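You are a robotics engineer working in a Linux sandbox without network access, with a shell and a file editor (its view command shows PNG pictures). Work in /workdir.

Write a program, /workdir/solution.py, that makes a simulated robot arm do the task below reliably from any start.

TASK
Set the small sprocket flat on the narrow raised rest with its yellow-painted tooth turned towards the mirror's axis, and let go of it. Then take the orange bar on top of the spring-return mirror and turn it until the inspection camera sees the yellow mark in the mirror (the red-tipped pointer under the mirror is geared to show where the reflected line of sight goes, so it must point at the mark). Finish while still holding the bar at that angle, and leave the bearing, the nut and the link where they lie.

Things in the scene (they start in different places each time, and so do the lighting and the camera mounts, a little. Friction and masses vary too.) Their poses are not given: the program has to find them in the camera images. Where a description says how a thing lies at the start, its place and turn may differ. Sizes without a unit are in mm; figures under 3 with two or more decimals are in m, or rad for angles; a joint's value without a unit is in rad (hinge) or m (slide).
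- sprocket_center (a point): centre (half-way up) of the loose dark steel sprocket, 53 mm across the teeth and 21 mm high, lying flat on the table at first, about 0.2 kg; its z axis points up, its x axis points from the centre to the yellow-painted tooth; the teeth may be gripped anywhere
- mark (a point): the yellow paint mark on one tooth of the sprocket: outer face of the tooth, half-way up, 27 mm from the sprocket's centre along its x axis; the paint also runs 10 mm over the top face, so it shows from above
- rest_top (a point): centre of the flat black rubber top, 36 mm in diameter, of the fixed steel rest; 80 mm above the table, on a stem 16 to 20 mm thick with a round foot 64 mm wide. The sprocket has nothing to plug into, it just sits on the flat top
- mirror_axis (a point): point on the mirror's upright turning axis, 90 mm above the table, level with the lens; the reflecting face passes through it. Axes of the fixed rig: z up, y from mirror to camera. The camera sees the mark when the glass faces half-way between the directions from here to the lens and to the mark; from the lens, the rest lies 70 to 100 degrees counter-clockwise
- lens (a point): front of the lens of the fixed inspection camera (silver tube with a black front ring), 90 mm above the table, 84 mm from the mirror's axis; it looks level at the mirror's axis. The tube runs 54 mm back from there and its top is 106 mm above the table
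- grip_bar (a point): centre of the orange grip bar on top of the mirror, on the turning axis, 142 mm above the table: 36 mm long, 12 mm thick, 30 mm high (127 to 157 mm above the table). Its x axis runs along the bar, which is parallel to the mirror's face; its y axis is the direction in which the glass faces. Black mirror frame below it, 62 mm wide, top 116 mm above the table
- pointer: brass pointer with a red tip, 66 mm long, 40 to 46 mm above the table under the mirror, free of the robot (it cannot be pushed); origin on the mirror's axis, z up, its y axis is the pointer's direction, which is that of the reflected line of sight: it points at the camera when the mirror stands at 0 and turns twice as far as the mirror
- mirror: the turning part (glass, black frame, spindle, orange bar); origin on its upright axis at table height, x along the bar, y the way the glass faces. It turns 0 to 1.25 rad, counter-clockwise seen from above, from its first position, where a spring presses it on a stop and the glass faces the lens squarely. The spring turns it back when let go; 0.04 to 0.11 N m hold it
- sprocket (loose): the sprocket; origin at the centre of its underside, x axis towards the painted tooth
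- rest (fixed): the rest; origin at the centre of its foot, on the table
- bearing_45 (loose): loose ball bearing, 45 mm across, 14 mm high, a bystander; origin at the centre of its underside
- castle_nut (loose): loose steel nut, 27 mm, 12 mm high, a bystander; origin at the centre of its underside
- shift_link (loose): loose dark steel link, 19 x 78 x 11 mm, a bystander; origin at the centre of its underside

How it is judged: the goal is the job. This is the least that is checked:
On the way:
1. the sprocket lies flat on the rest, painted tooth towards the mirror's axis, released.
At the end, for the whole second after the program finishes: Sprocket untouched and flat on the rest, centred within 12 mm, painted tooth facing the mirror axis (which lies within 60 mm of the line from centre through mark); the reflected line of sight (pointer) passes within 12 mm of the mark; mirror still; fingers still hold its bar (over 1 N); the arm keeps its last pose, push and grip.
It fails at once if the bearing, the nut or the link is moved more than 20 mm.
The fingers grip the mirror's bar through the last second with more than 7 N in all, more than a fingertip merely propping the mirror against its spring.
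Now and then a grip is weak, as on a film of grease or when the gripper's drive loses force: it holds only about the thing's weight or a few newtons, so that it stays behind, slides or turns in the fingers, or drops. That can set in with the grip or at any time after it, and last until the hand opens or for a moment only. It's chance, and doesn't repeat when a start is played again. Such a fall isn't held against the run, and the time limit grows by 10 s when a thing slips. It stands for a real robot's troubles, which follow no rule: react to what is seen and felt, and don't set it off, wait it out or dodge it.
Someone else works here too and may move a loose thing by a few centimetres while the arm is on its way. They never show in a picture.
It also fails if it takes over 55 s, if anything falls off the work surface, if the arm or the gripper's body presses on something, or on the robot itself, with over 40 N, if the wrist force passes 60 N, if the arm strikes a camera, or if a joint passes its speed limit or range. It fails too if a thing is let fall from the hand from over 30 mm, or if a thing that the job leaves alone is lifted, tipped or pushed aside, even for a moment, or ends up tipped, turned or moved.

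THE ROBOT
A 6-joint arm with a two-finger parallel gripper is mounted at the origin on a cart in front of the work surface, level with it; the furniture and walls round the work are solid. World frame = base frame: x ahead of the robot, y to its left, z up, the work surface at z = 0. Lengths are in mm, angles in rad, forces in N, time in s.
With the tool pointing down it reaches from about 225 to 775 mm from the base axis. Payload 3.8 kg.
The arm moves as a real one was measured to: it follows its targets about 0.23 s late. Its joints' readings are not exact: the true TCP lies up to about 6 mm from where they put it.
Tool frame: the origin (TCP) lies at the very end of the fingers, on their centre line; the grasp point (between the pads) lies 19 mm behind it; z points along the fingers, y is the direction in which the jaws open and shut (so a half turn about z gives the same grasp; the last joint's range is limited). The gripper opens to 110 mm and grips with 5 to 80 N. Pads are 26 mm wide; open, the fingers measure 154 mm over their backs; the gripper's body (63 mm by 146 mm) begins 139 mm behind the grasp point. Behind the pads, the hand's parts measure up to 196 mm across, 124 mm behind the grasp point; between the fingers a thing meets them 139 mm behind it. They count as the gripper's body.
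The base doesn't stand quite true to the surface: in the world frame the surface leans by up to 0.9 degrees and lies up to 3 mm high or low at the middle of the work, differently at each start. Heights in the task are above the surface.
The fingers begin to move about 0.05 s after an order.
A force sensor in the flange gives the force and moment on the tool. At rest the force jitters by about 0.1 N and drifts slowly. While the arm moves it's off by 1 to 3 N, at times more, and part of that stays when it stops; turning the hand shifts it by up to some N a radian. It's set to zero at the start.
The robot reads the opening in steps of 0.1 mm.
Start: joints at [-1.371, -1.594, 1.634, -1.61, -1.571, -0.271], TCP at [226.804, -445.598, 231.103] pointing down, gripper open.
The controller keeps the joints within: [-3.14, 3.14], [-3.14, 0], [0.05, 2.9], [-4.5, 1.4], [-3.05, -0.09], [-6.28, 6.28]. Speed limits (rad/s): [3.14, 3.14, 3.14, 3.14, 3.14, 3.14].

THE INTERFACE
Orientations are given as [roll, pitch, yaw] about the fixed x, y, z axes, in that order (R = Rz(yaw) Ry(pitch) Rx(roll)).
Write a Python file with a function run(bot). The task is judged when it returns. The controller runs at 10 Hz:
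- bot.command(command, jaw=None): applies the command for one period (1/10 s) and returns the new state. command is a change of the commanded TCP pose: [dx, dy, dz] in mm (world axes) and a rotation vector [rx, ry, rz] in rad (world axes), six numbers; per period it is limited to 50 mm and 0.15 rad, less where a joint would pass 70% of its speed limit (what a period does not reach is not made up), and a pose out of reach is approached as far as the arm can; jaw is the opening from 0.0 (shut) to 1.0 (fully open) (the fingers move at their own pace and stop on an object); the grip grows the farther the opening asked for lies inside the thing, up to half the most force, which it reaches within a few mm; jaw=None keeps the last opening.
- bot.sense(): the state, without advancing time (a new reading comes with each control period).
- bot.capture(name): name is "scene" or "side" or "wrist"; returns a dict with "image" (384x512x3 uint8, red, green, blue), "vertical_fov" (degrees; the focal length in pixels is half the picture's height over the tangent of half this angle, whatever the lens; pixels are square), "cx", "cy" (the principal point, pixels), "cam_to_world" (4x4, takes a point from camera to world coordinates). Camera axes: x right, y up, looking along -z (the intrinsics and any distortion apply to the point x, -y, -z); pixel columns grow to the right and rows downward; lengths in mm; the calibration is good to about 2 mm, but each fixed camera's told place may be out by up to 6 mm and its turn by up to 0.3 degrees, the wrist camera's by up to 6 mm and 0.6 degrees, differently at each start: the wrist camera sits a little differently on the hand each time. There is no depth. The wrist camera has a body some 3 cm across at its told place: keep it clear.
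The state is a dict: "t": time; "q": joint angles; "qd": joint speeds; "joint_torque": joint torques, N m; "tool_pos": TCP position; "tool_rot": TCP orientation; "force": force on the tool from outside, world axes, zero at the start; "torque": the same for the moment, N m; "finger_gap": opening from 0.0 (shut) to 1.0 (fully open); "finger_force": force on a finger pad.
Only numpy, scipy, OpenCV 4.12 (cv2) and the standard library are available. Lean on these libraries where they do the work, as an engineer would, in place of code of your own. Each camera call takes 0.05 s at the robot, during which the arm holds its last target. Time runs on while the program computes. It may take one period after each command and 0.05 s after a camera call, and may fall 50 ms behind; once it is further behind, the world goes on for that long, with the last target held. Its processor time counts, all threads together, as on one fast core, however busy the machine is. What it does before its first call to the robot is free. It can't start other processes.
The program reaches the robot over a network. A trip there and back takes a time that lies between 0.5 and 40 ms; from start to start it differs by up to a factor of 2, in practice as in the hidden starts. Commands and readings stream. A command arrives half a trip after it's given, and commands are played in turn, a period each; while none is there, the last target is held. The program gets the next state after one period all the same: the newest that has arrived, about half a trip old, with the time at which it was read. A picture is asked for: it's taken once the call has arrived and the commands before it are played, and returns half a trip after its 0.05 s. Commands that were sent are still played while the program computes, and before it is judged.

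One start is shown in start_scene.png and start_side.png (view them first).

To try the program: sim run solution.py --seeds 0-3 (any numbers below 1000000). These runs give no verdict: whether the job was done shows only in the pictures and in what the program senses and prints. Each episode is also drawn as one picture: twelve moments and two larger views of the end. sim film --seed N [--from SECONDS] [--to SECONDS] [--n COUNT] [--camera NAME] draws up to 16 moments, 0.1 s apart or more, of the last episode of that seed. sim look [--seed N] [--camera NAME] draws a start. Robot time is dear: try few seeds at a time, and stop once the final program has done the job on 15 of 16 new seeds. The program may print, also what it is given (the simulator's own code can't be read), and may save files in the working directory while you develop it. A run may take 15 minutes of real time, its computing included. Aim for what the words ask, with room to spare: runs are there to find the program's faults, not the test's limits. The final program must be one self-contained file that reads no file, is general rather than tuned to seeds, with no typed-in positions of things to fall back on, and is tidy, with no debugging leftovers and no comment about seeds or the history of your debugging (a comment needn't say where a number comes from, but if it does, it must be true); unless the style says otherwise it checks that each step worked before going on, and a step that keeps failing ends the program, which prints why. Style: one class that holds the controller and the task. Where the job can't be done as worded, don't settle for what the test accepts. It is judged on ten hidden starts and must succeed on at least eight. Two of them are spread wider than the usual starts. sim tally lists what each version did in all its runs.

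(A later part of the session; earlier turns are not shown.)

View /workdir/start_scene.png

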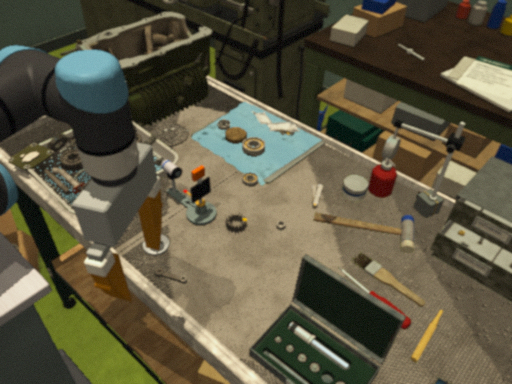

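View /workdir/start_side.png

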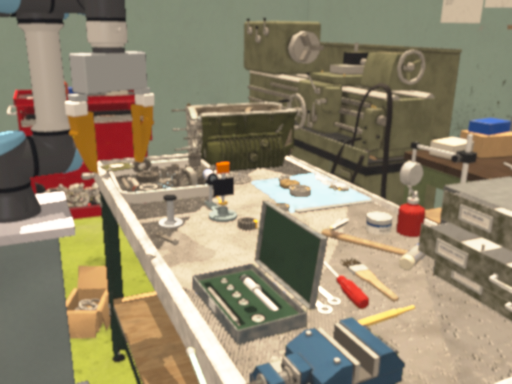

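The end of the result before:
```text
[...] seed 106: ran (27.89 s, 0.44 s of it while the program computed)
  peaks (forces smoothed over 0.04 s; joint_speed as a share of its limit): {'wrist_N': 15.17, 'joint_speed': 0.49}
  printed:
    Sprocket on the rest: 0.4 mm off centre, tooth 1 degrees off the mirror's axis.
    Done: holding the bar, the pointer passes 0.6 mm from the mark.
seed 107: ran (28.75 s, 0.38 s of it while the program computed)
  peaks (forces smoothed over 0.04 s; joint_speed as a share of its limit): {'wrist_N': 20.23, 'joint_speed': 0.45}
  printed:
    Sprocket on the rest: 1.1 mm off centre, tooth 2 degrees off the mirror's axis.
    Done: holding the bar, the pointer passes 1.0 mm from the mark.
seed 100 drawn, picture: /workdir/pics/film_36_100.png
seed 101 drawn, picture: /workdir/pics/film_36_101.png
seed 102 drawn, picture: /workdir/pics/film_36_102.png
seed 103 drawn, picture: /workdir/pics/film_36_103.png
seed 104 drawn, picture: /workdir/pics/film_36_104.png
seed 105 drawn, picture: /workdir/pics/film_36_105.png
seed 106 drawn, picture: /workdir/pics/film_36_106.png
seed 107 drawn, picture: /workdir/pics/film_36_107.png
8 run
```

```bash
cd /workdir; sim run solution.py --seeds 108-115 | grep -v -e printed -e drawn; python3 - <<'E'
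import cv2,glob,numpy as np
f=[cv2.imread(sorted(glob.glob(f'pics/film_*_{s}.png'))[-1]) for s in range(100,116)]
for n,g in(('m.png',lambda i:i[675:1000,100:600]),('m2.png',lambda i:cv2.resize(i[810:1005,730:1030],None,fx=5/3,fy=5/3))):
    ims=[g(i) for i in f];cv2.imwrite(n,np.vstack([np.hstack(ims[i:i+4]) for i in range(0,16,4)]))
E
sim tally | tail -8
```

View /workdir/m.png

View /workdir/m2.png

```text
seed 108: ran (26.99 s, 0.56 s of it while the program computed)
  peaks (forces smoothed over 0.04 s; joint_speed as a share of its limit): {'wrist_N': 16.28, 'joint_speed': 0.48}; upsets: ['sprocket was moved 27 mm at 5.5 s']
    Sprocket on the rest: 1.0 mm off centre, tooth 1 degrees off the mirror's axis.
    Done: holding the bar, the pointer passes 0.2 mm from the mark.
seed 109: ran (26.12 s, 0.43 s of it while the program computed)
  peaks (forces smoothed over 0.04 s; joint_speed as a share of its limit): {'wrist_N': 13.36, 'joint_speed': 0.55}
    Sprocket on the rest: 1.6 mm off centre, tooth 2 degrees off the mirror's axis.
    Done: holding the bar, the pointer passes 1.1 mm from the mark.
seed 110: ran (26.77 s, 0.45 s of it while the program computed)
  peaks (forces smoothed over 0.04 s; joint_speed as a share of its limit): {'wrist_N': 11.26, 'joint_speed': 0.54}
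    Sprocket on the rest: 1.6 mm off centre, tooth 1 degrees off the mirror's axis.
    Done: holding the bar, the pointer passes 0.2 mm from the mark.
seed 111: ran (28.7 s, 0.53 s of it while the program computed)
  peaks (forces smoothed over 0.04 s; joint_speed as a share of its limit): {'wrist_N': 18.81, 'joint_speed': 0.54}
    Sprocket on the rest: 2.1 mm off centre, tooth 1 degrees off the mirror's axis.
    Done: holding the bar, the pointer passes 3.0 mm from the mark.
seed 112: ran (27.3 s, 0.65 s of it while the program computed)
  peaks (forces smoothed over 0.04 s; joint_speed as a share of its limit): {'wrist_N': 13.98, 'joint_speed': 0.49}
    Sprocket on the rest: 1.0 mm off centre, tooth 0 degrees off the mirror's axis.
    Done: holding the bar, the pointer passes 0.7 mm from the mark.
seed 113: ran (29.01 s, 0.47 s of it while the program computed)
  peaks (forces smoothed over 0.04 s; joint_speed as a share of its limit): {'wrist_N': 17.44, 'joint_speed': 0.49}
    Sprocket on the rest: 0.8 mm off centre, tooth 1 degrees off the mirror's axis.
    Done: holding the bar, the pointer passes 0.2 mm from the mark.
seed 114: ran (29.16 s, 0.51 s of it while the program computed)
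  peaks (forces smoothed over 0.04 s; joint_speed as a share of its limit): {'wrist_N': 25.43, 'joint_speed': 0.49}
    Sprocket on the rest: 0.9 mm off centre, tooth 1 degrees off the mirror's axis.
    Done: holding the bar, the pointer passes 0.4 mm from the mark.
seed 115: ran (28.51 s, 0.43 s of it while the program computed)
  peaks (forces smoothed over 0.04 s; joint_speed as a share of its limit): {'wrist_N': 18.58, 'joint_speed': 0.49}
    Sprocket on the rest: 1.8 mm off centre, tooth 0 degrees off the mirror's axis.
    Done: holding the bar, the pointer passes 2.0 mm from the mark.
8 run
version 4, dev.py: 2 runs, on seeds 0-1; peak wrist force 22 N, highest fall 0 mm, largest shift of a thing to be left alone 0 mm
version 5, dev.py: 3 runs, on seeds 2-4; peak wrist force 23 N, highest fall 0 mm, largest shift of a thing to be left alone 0 mm
version 6, dev.py: 6 runs, on seeds 5-10; peak wrist force 21 N, highest fall 0 mm, largest shift of a thing to be left alone 0 mm
version 7, dev.py: 10 runs, on seeds 3,9,11-18; peak wrist force 24 N, highest fall 0 mm, largest shift of a thing to be left alone 0 mm
version 8, fa.py: 1 runs, on seeds 20; peak wrist force 22 N, highest fall 0 mm, largest shift of a thing to be left alone 0 mm
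version 9, fb.py: 2 runs, on seeds 21-22; peak wrist force 22 N, highest fall 63 mm, largest shift of a thing to be left alone 0 mm
version 10, fc.py: 1 runs, on seeds 23; peak wrist force 20 N, highest fall 0 mm, largest shift of a thing to be left alone 0 mm
version 11, solution.py as it stands: 16 runs, on seeds 100-115; peak wrist force 25 N, highest fall 0 mm, largest shift of a thing to be left alone 0 mm
```

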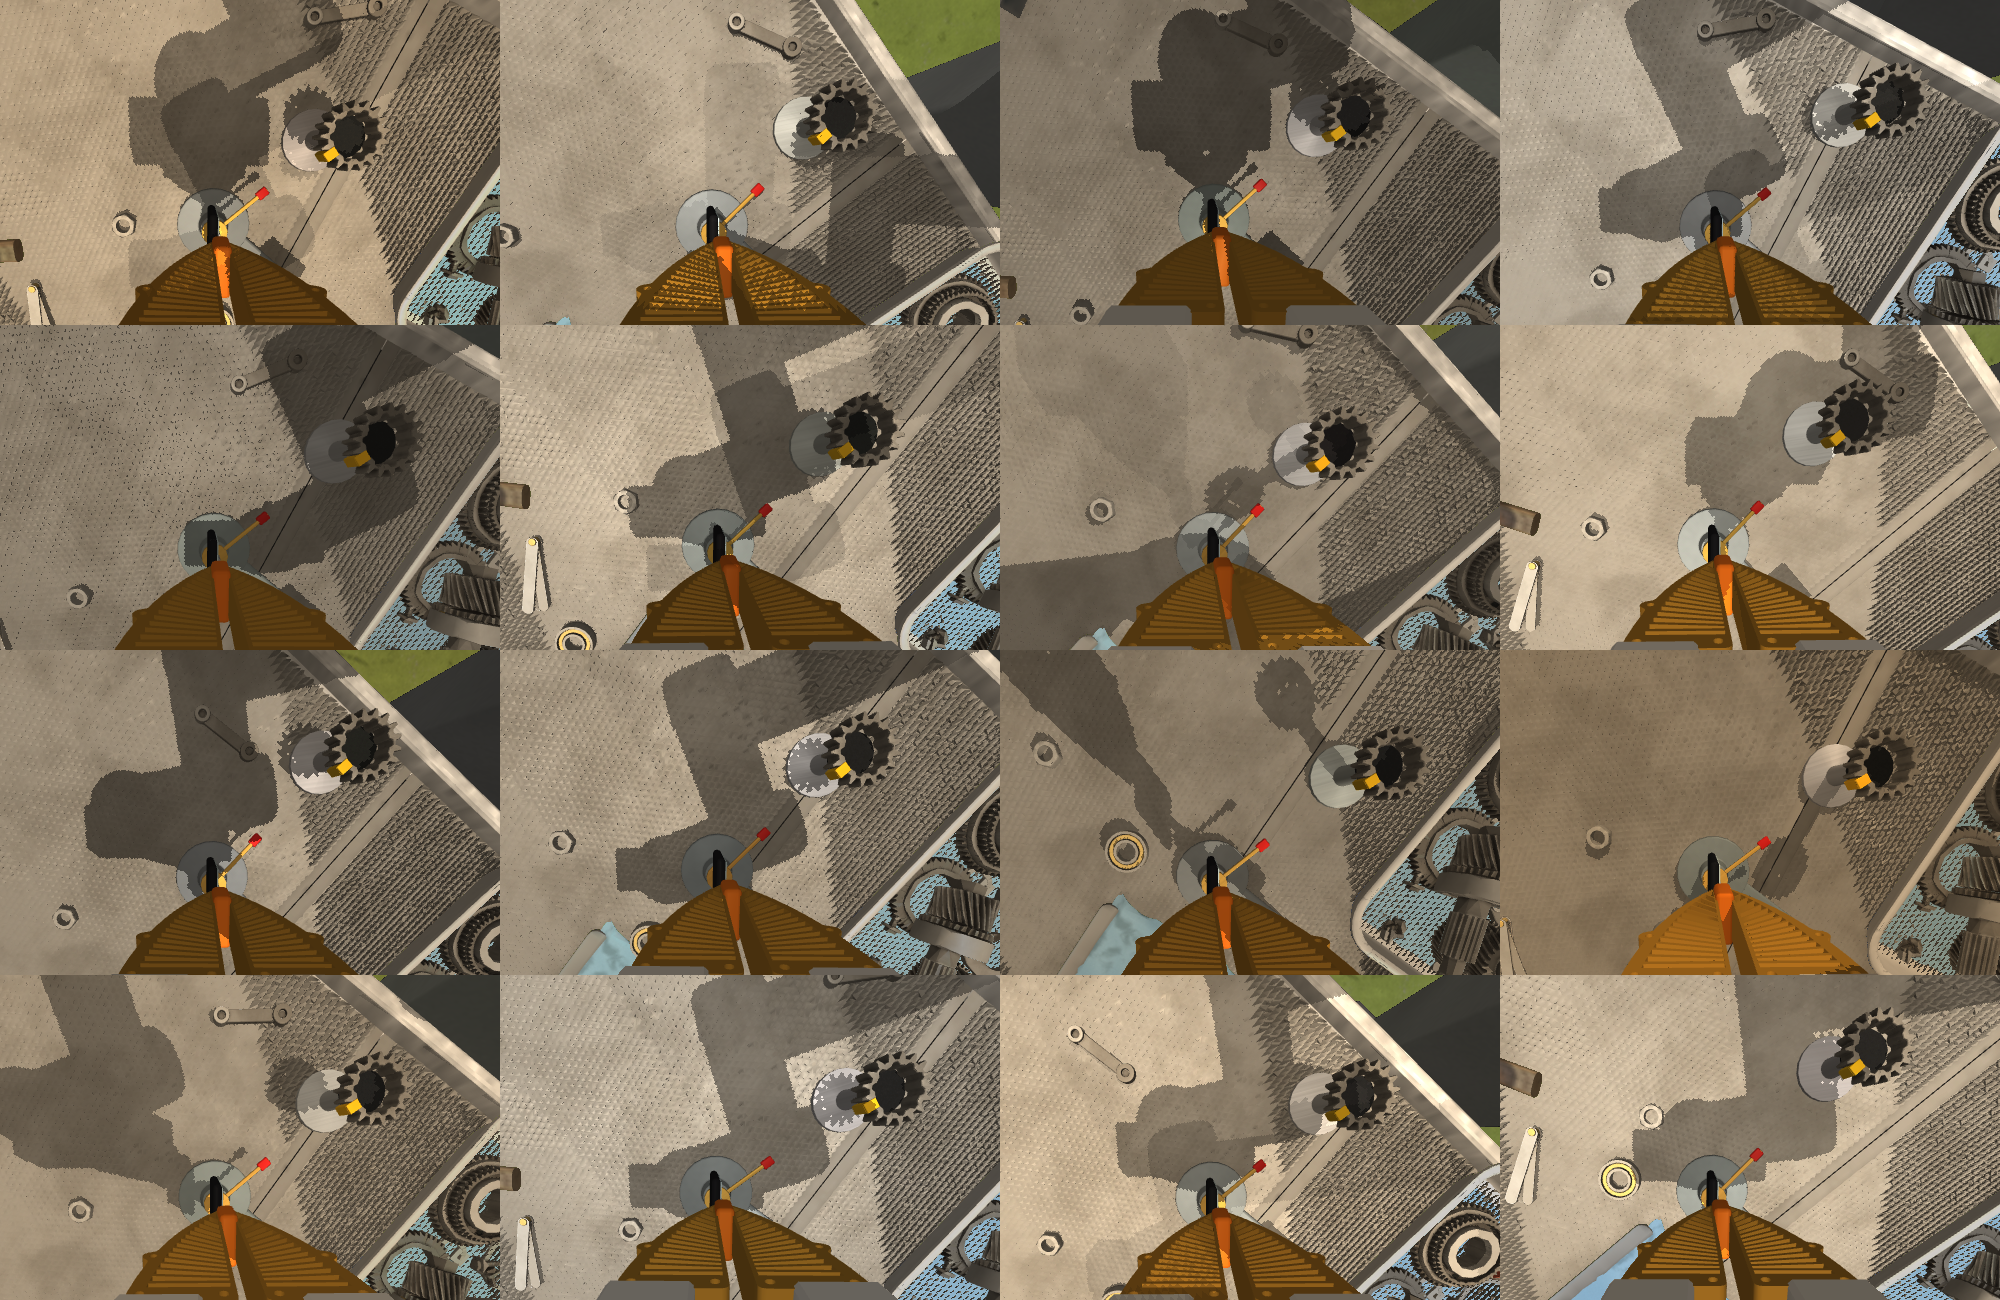

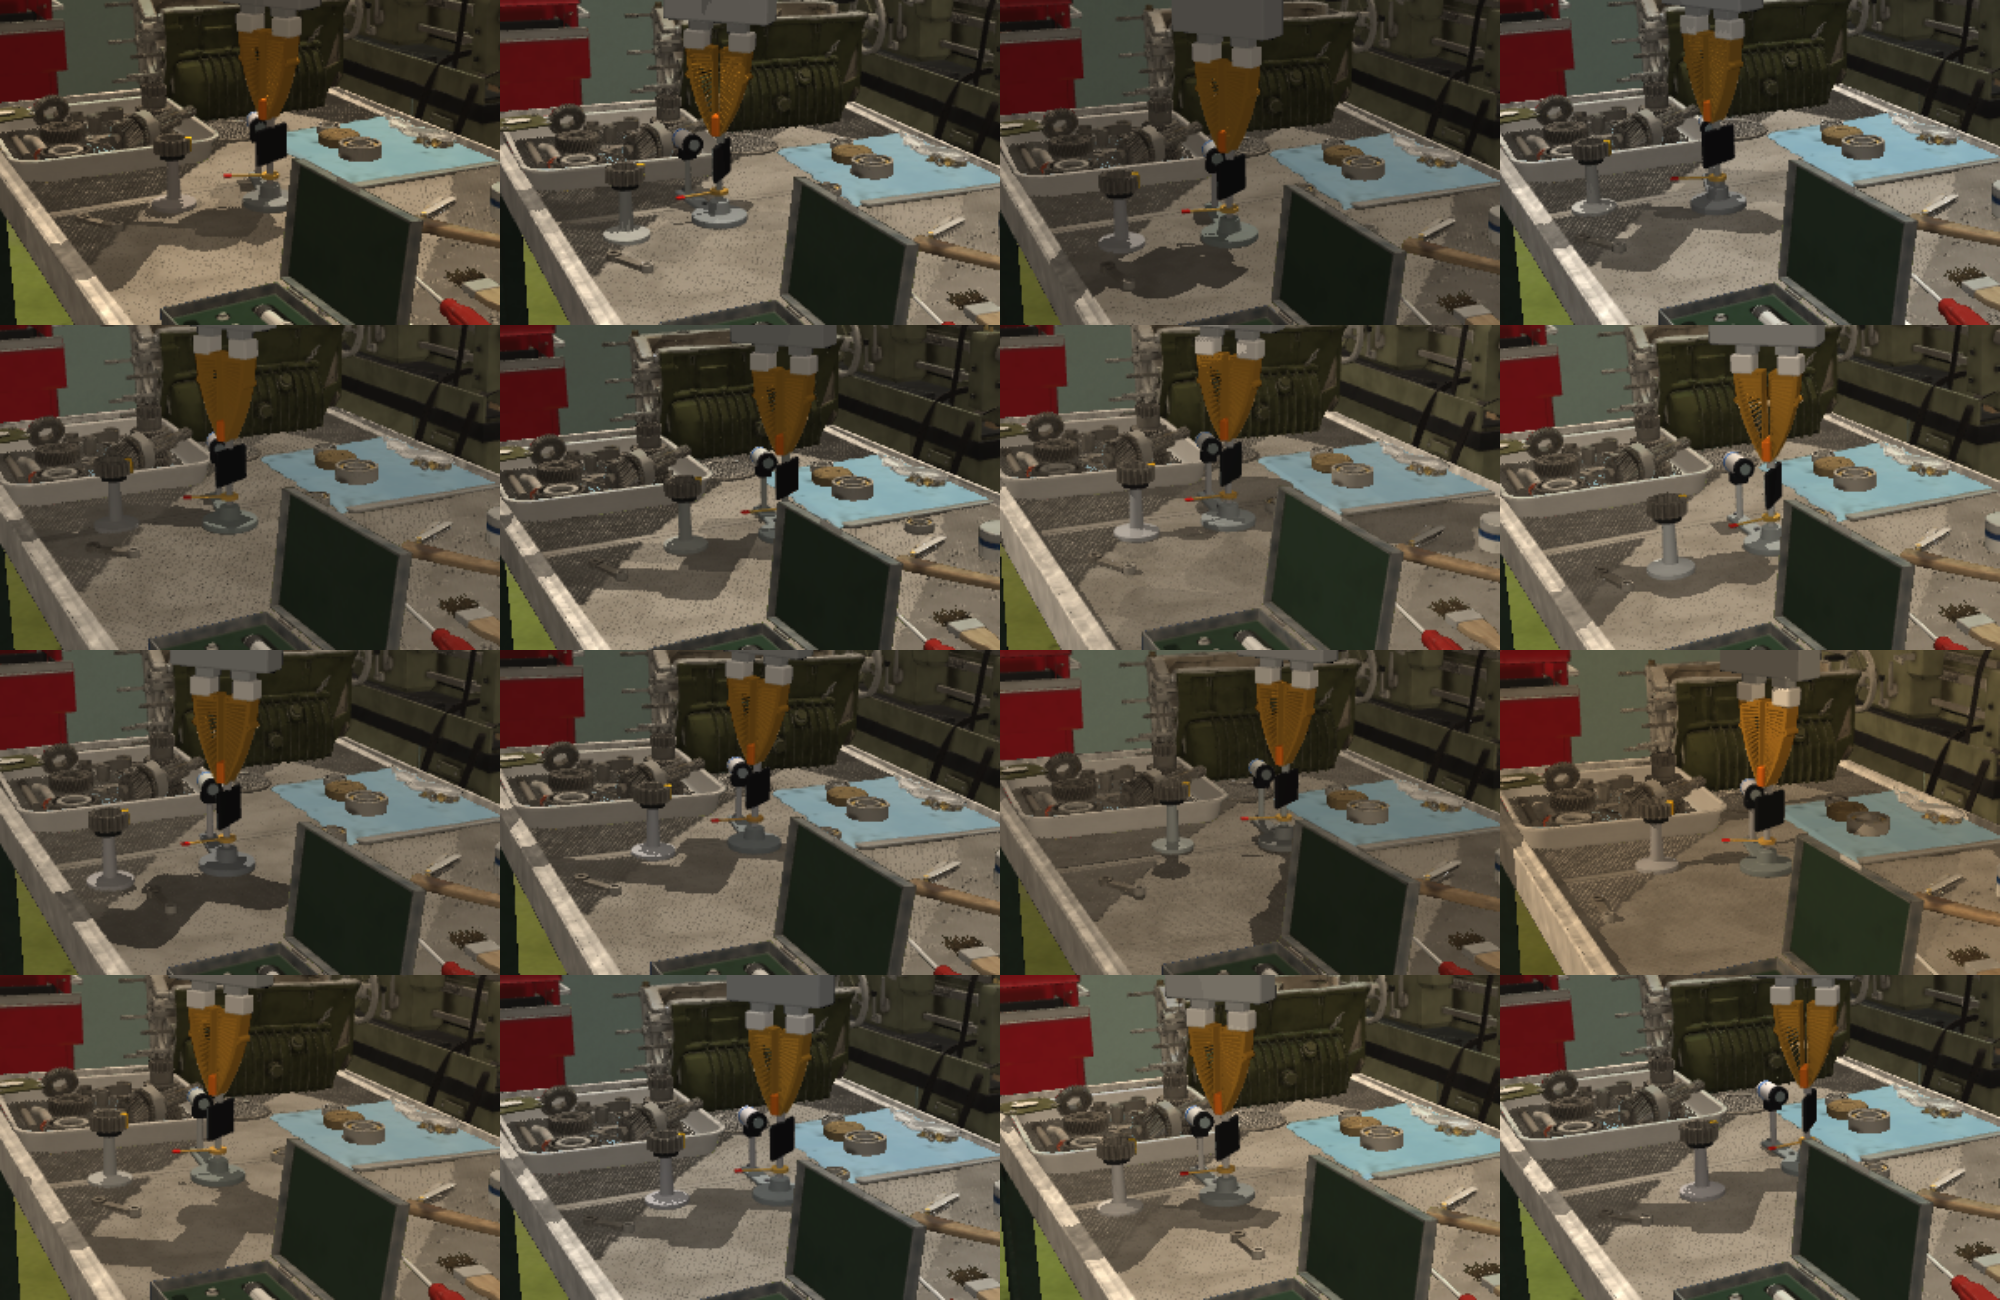

